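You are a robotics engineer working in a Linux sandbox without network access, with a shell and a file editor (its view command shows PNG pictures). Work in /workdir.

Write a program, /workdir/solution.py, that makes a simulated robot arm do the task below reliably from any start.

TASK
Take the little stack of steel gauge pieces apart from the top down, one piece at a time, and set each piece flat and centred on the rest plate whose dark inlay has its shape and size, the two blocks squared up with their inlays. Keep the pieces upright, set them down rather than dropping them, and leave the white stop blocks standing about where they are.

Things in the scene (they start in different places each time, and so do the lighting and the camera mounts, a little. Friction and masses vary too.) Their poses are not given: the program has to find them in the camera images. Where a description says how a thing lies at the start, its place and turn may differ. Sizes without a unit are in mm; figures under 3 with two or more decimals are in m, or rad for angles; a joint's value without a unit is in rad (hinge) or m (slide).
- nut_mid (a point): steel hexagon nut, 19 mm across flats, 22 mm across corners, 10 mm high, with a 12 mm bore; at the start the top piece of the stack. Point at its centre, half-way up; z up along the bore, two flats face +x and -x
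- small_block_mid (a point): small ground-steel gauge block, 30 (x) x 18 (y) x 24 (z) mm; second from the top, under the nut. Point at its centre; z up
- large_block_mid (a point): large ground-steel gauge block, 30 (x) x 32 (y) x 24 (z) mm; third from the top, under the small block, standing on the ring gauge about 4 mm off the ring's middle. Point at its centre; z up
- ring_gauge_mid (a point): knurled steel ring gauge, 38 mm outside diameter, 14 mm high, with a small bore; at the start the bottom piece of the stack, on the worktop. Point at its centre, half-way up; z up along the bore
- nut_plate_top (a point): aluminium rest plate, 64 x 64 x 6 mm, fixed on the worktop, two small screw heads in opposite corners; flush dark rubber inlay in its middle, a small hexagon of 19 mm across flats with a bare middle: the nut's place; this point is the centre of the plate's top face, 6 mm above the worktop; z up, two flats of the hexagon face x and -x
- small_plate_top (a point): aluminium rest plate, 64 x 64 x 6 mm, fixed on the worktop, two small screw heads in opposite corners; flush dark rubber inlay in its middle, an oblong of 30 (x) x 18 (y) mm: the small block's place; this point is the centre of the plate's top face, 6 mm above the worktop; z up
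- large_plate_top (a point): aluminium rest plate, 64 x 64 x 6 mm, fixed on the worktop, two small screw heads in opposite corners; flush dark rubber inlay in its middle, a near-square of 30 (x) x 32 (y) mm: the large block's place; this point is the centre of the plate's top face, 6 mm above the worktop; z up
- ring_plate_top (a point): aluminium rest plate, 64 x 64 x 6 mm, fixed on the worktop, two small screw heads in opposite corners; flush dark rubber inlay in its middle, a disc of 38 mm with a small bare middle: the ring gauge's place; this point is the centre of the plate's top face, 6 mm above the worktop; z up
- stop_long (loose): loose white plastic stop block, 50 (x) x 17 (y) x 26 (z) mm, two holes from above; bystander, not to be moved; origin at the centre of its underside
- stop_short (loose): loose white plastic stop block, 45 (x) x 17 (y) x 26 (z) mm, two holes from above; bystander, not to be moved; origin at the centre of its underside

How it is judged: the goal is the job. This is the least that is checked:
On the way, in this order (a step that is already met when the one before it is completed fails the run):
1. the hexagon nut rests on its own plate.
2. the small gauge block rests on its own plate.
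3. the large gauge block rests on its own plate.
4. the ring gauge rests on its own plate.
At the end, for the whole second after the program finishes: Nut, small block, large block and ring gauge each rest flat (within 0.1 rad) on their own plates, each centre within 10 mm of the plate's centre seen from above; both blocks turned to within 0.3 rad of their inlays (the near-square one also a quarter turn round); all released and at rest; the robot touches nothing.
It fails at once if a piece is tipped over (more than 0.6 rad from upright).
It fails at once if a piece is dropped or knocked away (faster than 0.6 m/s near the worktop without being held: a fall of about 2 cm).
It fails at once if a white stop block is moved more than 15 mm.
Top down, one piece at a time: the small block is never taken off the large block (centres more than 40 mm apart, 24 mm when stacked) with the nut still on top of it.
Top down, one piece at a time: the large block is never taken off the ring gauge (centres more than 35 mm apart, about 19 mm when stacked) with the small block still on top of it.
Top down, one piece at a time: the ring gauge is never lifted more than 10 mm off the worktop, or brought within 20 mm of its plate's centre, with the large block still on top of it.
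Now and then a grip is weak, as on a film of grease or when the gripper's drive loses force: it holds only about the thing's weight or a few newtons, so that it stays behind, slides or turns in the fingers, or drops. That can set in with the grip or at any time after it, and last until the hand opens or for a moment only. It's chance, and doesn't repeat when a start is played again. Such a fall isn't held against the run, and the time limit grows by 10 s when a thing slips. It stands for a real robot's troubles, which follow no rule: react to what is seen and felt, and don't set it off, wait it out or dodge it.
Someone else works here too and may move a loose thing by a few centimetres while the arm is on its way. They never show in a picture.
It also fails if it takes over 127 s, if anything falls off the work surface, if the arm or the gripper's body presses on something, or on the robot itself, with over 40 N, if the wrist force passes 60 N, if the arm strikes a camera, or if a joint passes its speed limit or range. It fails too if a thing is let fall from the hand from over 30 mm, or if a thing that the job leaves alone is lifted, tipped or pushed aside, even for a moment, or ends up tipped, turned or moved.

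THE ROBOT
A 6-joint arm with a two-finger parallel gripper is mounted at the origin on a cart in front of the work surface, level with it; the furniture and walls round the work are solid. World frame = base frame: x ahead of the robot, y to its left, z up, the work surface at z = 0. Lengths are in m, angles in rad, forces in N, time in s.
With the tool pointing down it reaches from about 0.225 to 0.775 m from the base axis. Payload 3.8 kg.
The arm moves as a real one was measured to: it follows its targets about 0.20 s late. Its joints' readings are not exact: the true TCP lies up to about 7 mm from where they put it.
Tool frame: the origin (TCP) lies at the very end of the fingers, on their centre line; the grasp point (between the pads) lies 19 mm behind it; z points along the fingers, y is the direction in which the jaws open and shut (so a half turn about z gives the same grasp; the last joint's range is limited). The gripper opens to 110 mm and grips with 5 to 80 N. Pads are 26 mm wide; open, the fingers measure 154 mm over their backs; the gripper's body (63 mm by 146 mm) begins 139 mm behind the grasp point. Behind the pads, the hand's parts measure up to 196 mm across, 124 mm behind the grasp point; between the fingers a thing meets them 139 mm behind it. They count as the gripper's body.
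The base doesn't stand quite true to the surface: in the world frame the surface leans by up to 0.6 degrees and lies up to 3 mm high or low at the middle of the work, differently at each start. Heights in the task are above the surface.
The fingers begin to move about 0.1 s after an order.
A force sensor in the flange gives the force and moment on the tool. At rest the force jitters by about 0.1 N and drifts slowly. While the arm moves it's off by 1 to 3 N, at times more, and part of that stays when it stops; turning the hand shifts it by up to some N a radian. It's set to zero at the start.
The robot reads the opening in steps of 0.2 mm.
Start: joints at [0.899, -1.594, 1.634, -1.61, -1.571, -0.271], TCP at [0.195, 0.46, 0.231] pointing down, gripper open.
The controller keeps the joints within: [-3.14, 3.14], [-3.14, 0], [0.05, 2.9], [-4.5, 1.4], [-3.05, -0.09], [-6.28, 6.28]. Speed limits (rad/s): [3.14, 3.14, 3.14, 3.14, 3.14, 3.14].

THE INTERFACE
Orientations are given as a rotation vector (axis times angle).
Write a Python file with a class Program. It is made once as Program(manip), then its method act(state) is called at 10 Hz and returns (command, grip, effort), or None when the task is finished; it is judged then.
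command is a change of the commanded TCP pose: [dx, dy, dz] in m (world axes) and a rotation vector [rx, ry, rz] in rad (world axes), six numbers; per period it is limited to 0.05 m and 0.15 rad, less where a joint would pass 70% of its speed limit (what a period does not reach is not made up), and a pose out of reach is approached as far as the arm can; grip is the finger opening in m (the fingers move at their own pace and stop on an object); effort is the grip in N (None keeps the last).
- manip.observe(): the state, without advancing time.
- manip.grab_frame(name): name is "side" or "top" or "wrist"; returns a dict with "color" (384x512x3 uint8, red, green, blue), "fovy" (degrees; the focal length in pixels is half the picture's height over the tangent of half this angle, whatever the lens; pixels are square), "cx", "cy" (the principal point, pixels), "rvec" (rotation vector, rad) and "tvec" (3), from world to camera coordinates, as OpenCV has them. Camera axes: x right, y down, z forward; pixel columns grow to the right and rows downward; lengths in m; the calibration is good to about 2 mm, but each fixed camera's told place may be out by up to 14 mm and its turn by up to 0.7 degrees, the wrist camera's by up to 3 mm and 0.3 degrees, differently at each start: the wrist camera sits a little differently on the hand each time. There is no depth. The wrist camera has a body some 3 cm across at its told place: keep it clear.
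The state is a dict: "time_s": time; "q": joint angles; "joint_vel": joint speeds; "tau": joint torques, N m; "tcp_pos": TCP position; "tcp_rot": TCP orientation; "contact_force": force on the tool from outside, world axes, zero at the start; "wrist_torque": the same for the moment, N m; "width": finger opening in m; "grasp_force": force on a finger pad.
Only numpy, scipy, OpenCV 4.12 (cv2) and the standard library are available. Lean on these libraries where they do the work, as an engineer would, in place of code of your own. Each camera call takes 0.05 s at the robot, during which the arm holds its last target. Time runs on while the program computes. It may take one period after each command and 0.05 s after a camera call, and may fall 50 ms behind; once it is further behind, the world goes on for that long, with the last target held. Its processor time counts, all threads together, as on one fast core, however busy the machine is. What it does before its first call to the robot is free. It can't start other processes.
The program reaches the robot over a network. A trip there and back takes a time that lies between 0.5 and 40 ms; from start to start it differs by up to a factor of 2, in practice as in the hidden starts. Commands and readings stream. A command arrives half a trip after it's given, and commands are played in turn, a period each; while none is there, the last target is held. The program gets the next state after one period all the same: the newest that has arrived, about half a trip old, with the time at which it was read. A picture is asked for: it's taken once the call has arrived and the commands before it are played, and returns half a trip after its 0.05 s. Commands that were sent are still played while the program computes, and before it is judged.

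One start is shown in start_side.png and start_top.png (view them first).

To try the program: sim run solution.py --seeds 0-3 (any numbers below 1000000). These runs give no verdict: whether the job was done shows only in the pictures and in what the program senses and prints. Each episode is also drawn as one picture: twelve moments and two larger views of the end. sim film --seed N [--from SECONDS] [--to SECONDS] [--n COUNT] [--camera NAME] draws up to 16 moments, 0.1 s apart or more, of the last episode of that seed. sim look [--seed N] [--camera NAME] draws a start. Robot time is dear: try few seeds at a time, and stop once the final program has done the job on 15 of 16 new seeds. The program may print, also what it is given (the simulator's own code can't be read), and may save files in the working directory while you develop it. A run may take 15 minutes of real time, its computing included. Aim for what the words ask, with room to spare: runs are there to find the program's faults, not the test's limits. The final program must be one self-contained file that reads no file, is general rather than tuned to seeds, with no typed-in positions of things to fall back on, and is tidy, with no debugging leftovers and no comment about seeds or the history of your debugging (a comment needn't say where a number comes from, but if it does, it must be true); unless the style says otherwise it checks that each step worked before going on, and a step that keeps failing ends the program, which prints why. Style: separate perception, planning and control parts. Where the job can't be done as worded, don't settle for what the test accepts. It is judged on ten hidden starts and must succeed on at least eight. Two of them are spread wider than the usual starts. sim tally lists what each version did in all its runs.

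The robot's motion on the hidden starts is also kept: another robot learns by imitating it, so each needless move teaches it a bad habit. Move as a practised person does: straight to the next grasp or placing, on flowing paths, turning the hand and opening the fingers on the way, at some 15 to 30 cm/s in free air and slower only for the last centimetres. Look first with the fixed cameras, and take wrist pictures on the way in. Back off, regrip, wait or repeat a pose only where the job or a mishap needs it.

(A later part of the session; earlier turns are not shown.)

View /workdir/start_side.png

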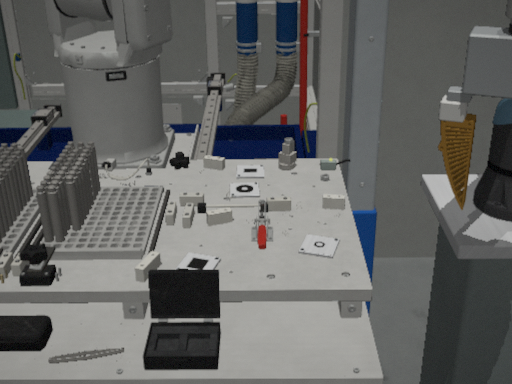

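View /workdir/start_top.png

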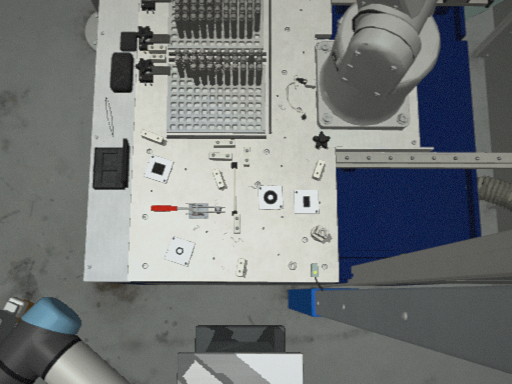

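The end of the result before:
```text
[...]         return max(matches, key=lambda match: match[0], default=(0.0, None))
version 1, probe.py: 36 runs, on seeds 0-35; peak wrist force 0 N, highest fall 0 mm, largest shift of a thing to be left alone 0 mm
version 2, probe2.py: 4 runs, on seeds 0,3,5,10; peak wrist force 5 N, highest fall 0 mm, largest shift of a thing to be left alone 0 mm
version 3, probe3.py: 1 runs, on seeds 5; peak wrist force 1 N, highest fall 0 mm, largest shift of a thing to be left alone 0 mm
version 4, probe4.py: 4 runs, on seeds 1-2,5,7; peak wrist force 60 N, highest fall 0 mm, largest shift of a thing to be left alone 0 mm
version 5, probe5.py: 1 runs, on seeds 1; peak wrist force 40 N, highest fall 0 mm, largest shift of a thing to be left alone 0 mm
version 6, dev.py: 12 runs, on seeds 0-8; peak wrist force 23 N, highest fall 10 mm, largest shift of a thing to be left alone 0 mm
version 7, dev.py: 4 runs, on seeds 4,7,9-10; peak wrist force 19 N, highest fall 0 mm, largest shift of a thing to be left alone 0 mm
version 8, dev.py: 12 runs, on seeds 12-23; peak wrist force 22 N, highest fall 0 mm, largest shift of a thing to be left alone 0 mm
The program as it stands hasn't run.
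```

```bash
cd /workdir; cat u.py tr.py; ls -t r | head -13
```

```text
import pickle,glob,cv2,numpy as np
from scipy.spatial.transform import Rotation as R
def load(): return [pickle.load(open(f,'rb')) for f in sorted(glob.glob('d/s*.pk'))]
def cam(f):
    Rm=R.from_rotvec(f['rvec']).as_matrix();F=192/np.tan(np.radians(f['fovy'])/2)
    return np.array([[F,0,f['cx']],[0,F,f['cy']],[0,0,1]]),Rm,np.array(f['tvec'])
def ray(f,u,v):
    K,Rm,t=cam(f);return -Rm.T@t,Rm.T@np.linalg.solve(K,[u,v,1])
def onz(f,u,v,z):
    o,d=ray(f,u,v);return o+d*(z-o[2])/d[2]
def tri(*obs):
    A=0;b=0
    for f,u,v in obs:
        o,d=ray(f,u,v);d/=np.linalg.norm(d);P=np.eye(3)-np.outer(d,d);A=A+P;b=b+P@o
    return np.linalg.solve(A,b)
def grid(ims,c):
    ims=list(ims)
    while len(ims)%c: ims.append(np.zeros_like(ims[0]))
    return np.vstack([np.hstack(ims[i:i+c]) for i in range(0,len(ims),c)])[...,::-1]
def ortho(f,c,z,half,res):
    K,Rm,t=cam(f);n=int(2*half/res)+1
    A=np.array([[res,0,c[0]-half],[0,-res,c[1]+half],[0,0,1]])
    H=K@np.c_[Rm[:,:2],Rm[:,2]*z+t]@A
    return cv2.warpPerspective(f['color'],H,(n,n),flags=cv2.INTER_CUBIC|cv2.WARP_INVERSE_MAP)
def overlay(v,B,size=84,z=4,others=()):
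    p=v.project(np.mean([b.pos+[0,0,b.shape.height/2] for b in B],0)).round();o=p-size//2
    M=np.array([[1/z,0,o[0]],[0,1/z,o[1]]]);c=cv2.warpAffine(v.rgb,M,(size*z,size*z),flags=cv2.INTER_CUBIC|cv2.WARP_INVERSE_MAP).astype('f4')
    a=size*z//3;c=(np.clip(c/max(10,np.percentile(c[a:-a,a:-a],97))*.9,0,1)*255).astype('u1')
    for b,col in zip(B,[(255,0,0),(0,220,0),(0,80,255),(255,0,255)]*3):
        P=v.visible_edges(b,(*B,*others))[0]
        for q in (v.project(P)-o)*z: cv2.circle(c,tuple(np.round(q).astype(int).tolist()),1,col,-1)
    return c
def rec(n):
    f=open(glob.glob('r/*%s*'%n)[0],'rb');o=[]
    while True:
        try:o.append(pickle.load(f))
        except Exception: return o
from u import *
import sys
np.set_printoptions(precision=1,suppress=True,linewidth=200)
a,b=map(float,sys.argv[2:4]);p=None;pic=''
for e in rec(sys.argv[1]):
    if e[0]=='state':
        s=e[1]
        if p is None:p=s['tcp_pos'].copy()
    elif e[0]=='frame':pic='PIC'
    elif e[1] is not None:
        c=e[1];p=p+c[0][:3]
        if a<=s['time_s']<=b:print('%.2f'%s['time_s'],s['tcp_pos']*1e3,'cmd',p*1e3,'v %.0f w %.1f'%(np.linalg.norm(c[0][:3])*1e4,np.linalg.norm(c[0][3:])*10),'grip %.1f %.1f %.1fN'%(c[1]*1e3,s['width']*1e3,s['grasp_force']),s['contact_force'],pic)
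        pic=''
223354_2732.pk
223351_2724.pk
223339_2712.pk
223327_2697.pk
223309_2688.pk
223299_2680.pk
223295_2672.pk
223287_2664.pk
223252_2630.pk
223252_2632.pk
223252_2628.pk
223252_2631.pk
223135_2492.pk
```

```bash
cd /workdir; cat > st.py <<'E'
from u import *
import sys
for n in sys.argv[1:]:
    E=rec(n);S=[];P=[]
    for e in E:
        if e[0]=='state':S.append(e[1])
        elif e[0]=='frame' and e[1]=='wrist':P.append(len(S))
    out=[]
    for i in range(1,len(S)):
        if S[i]['grasp_force']>2 and S[i-1]['grasp_force']<=2:
            g=S[i]['tcp_pos']
            out.append('%4.1f '%S[i]['time_s']+' '.join('%3.0f/%-3.0f'%(np.linalg.norm((S[k]['tcp_pos']-g)[:2])*1e3,(S[k]['tcp_pos']-g)[2]*1e3) for k in P if i-26<k<=i))
            # lateral error when tips 12mm above the grasp
            k=i
            while k>0 and (S[k]['tcp_pos']-g)[2]<.012:k-=1
            out[-1]+='   lat@12: %.1f'%(np.linalg.norm((S[k]['tcp_pos']-g)[:2])*1e3)
            while k>0 and (S[k]['tcp_pos']-g)[2]<.024:k-=1
            out[-1]+=' @24: %.1f'%(np.linalg.norm((S[k]['tcp_pos']-g)[:2])*1e3)
    print(n);print('\n'.join(out))
E
python3 st.py $(ls -t r | head -12)
```

```text
223354_2732.pk
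 5.2 294/81  159/60   52/43    4/42    1/30    lat@12: 0.4 @24: 0.7
11.5 230/-0   82/43   16/42    1/31    lat@12: 0.6 @24: 0.9
19.1   3/41    0/41    0/30    lat@12: 0.1 @24: 0.2
24.9 170/35  140/60    9/60    0/54    0/25    lat@12: 0.1 @24: 0.0
223351_2724.pk
 4.0 421/133 285/103 124/67   45/52    3/31    lat@12: 0.0 @24: 3.4
11.8 115/45   38/45    3/35    lat@12: 0.3 @24: 1.0
17.8 167/19   75/50   13/49    1/40    lat@12: 0.0 @24: 0.1
24.5 120/60   42/60    4/54    0/25    lat@12: 0.5 @24: 0.5
223339_2712.pk
 4.7 414/102 278/79  144/56   63/43   10/31    lat@12: 1.5 @24: 9.7
10.2 138/3    92/44   31/44    2/35    lat@12: 0.3 @24: 0.9
17.3   9/43    0/43    0/32    lat@12: 0.1 @24: 0.1
22.9 138/38  101/62   31/63    2/56    0/27    lat@12: 0.1 @24: 0.0
223327_2697.pk
 4.2 202/86  122/69   58/54   14/43    0/18    lat@12: 0.3 @24: 2.7
12.7   1/41    0/41    0/30    lat@12: 0.1 @24: 0.1
19.9   3/43    1/43    0/32    lat@12: 0.2 @24: 0.3
27.4 100/66   26/66    1/60    0/30    lat@12: 0.0 @24: 0.1
223309_2688.pk
 3.3 170/89   89/65    lat@12: 5.4 @24: 13.3
10.4 255/-12  83/32   16/33    1/18    lat@12: 0.9 @24: 2.2
17.0 262/22   62/47    8/47    1/38    lat@12: 0.3 @24: 0.7
23.3  78/48   15/44    1/32    lat@12: 0.1 @24: 0.2
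223299_2680.pk
 4.7 350/91  215/69  101/56   22/41    lat@12: 1.7 @24: 4.4
13.4 213/41  106/41   12/41    2/30    lat@12: 1.6 @24: 2.1
19.6 133/21   24/45    0/46    1/36    lat@12: 0.4 @24: 0.6
223295_2672.pk
 4.0 356/116 222/86  141/67   57/53    5/31    lat@12: 0.3 @24: 5.3
10.6 245/-8   97/40   25/40    1/28    lat@12: 0.4 @24: 1.0
18.4 194/45   37/46    3/45    0/35    lat@12: 0.1 @24: 0.2
25.1 210/55   51/55    6/55    0/47    0/18    lat@12: 0.0 @24: 0.2
223287_2664.pk
 4.1 337/120 202/87  120/67   42/53    3/42    0/20    lat@12: 0.2 @24: 1.1
10.2 199/-8  106/41   31/40    2/28    lat@12: 0.4 @24: 1.5
17.0 284/18  258/43  108/43   32/43    2/32    lat@12: 0.6 @24: 1.0
24.5 115/65   37/65    3/59    0/29    lat@12: 0.0 @24: 0.1
223252_2630.pk
 3.5 209/96  103/71   29/46    lat@12: 3.1 @24: 7.5
 5.4    lat@12: 1.3 @24: 7.7
 8.9   6/47    6/47    1/47    0/47    0/37    lat@12: 0.0 @24: 0.1
14.7 164/-6  139/39   69/40   11/36    lat@12: 0.7 @24: 4.9
21.6  81/49   20/49    1/40    lat@12: 0.1 @24: 0.2
28.5 121/62   43/62    4/55    0/26    lat@12: 0.2 @24: 0.2
223252_2632.pk
 3.9 283/101 147/70   65/54    9/31    lat@12: 1.4 @24: 8.7
10.7  93/40   21/39    2/39    1/27    lat@12: 0.7 @24: 0.9
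18.0  96/38   24/40    2/39    1/28    lat@12: 0.9 @24: 1.2
25.3 104/62   27/53    3/30    lat@12: 3.3 @24: 2.9
223252_2628.pk
 3.9 199/85  117/66   38/49    2/30    lat@12: 0.3 @24: 1.9
11.7 375/39   93/40   23/40    1/29    lat@12: 0.4 @24: 1.1
19.1  75/49   13/49    1/40    lat@12: 0.2 @24: 0.6
25.8 102/62   28/62    1/56    0/27    lat@12: 0.2 @24: 0.1
223252_2631.pk
 4.5 413/119 142/65   17/42    0/27    lat@12: 0.4 @24: 0.3
11.9  43/38    3/38    0/38    0/26    lat@12: 0.1 @24: 0.0
18.9   6/41    1/41    0/30    lat@12: 0.1 @24: 0.3
23.9 116/37   90/57   25/47    1/31    lat@12: 0.2 @24: 1.3
```

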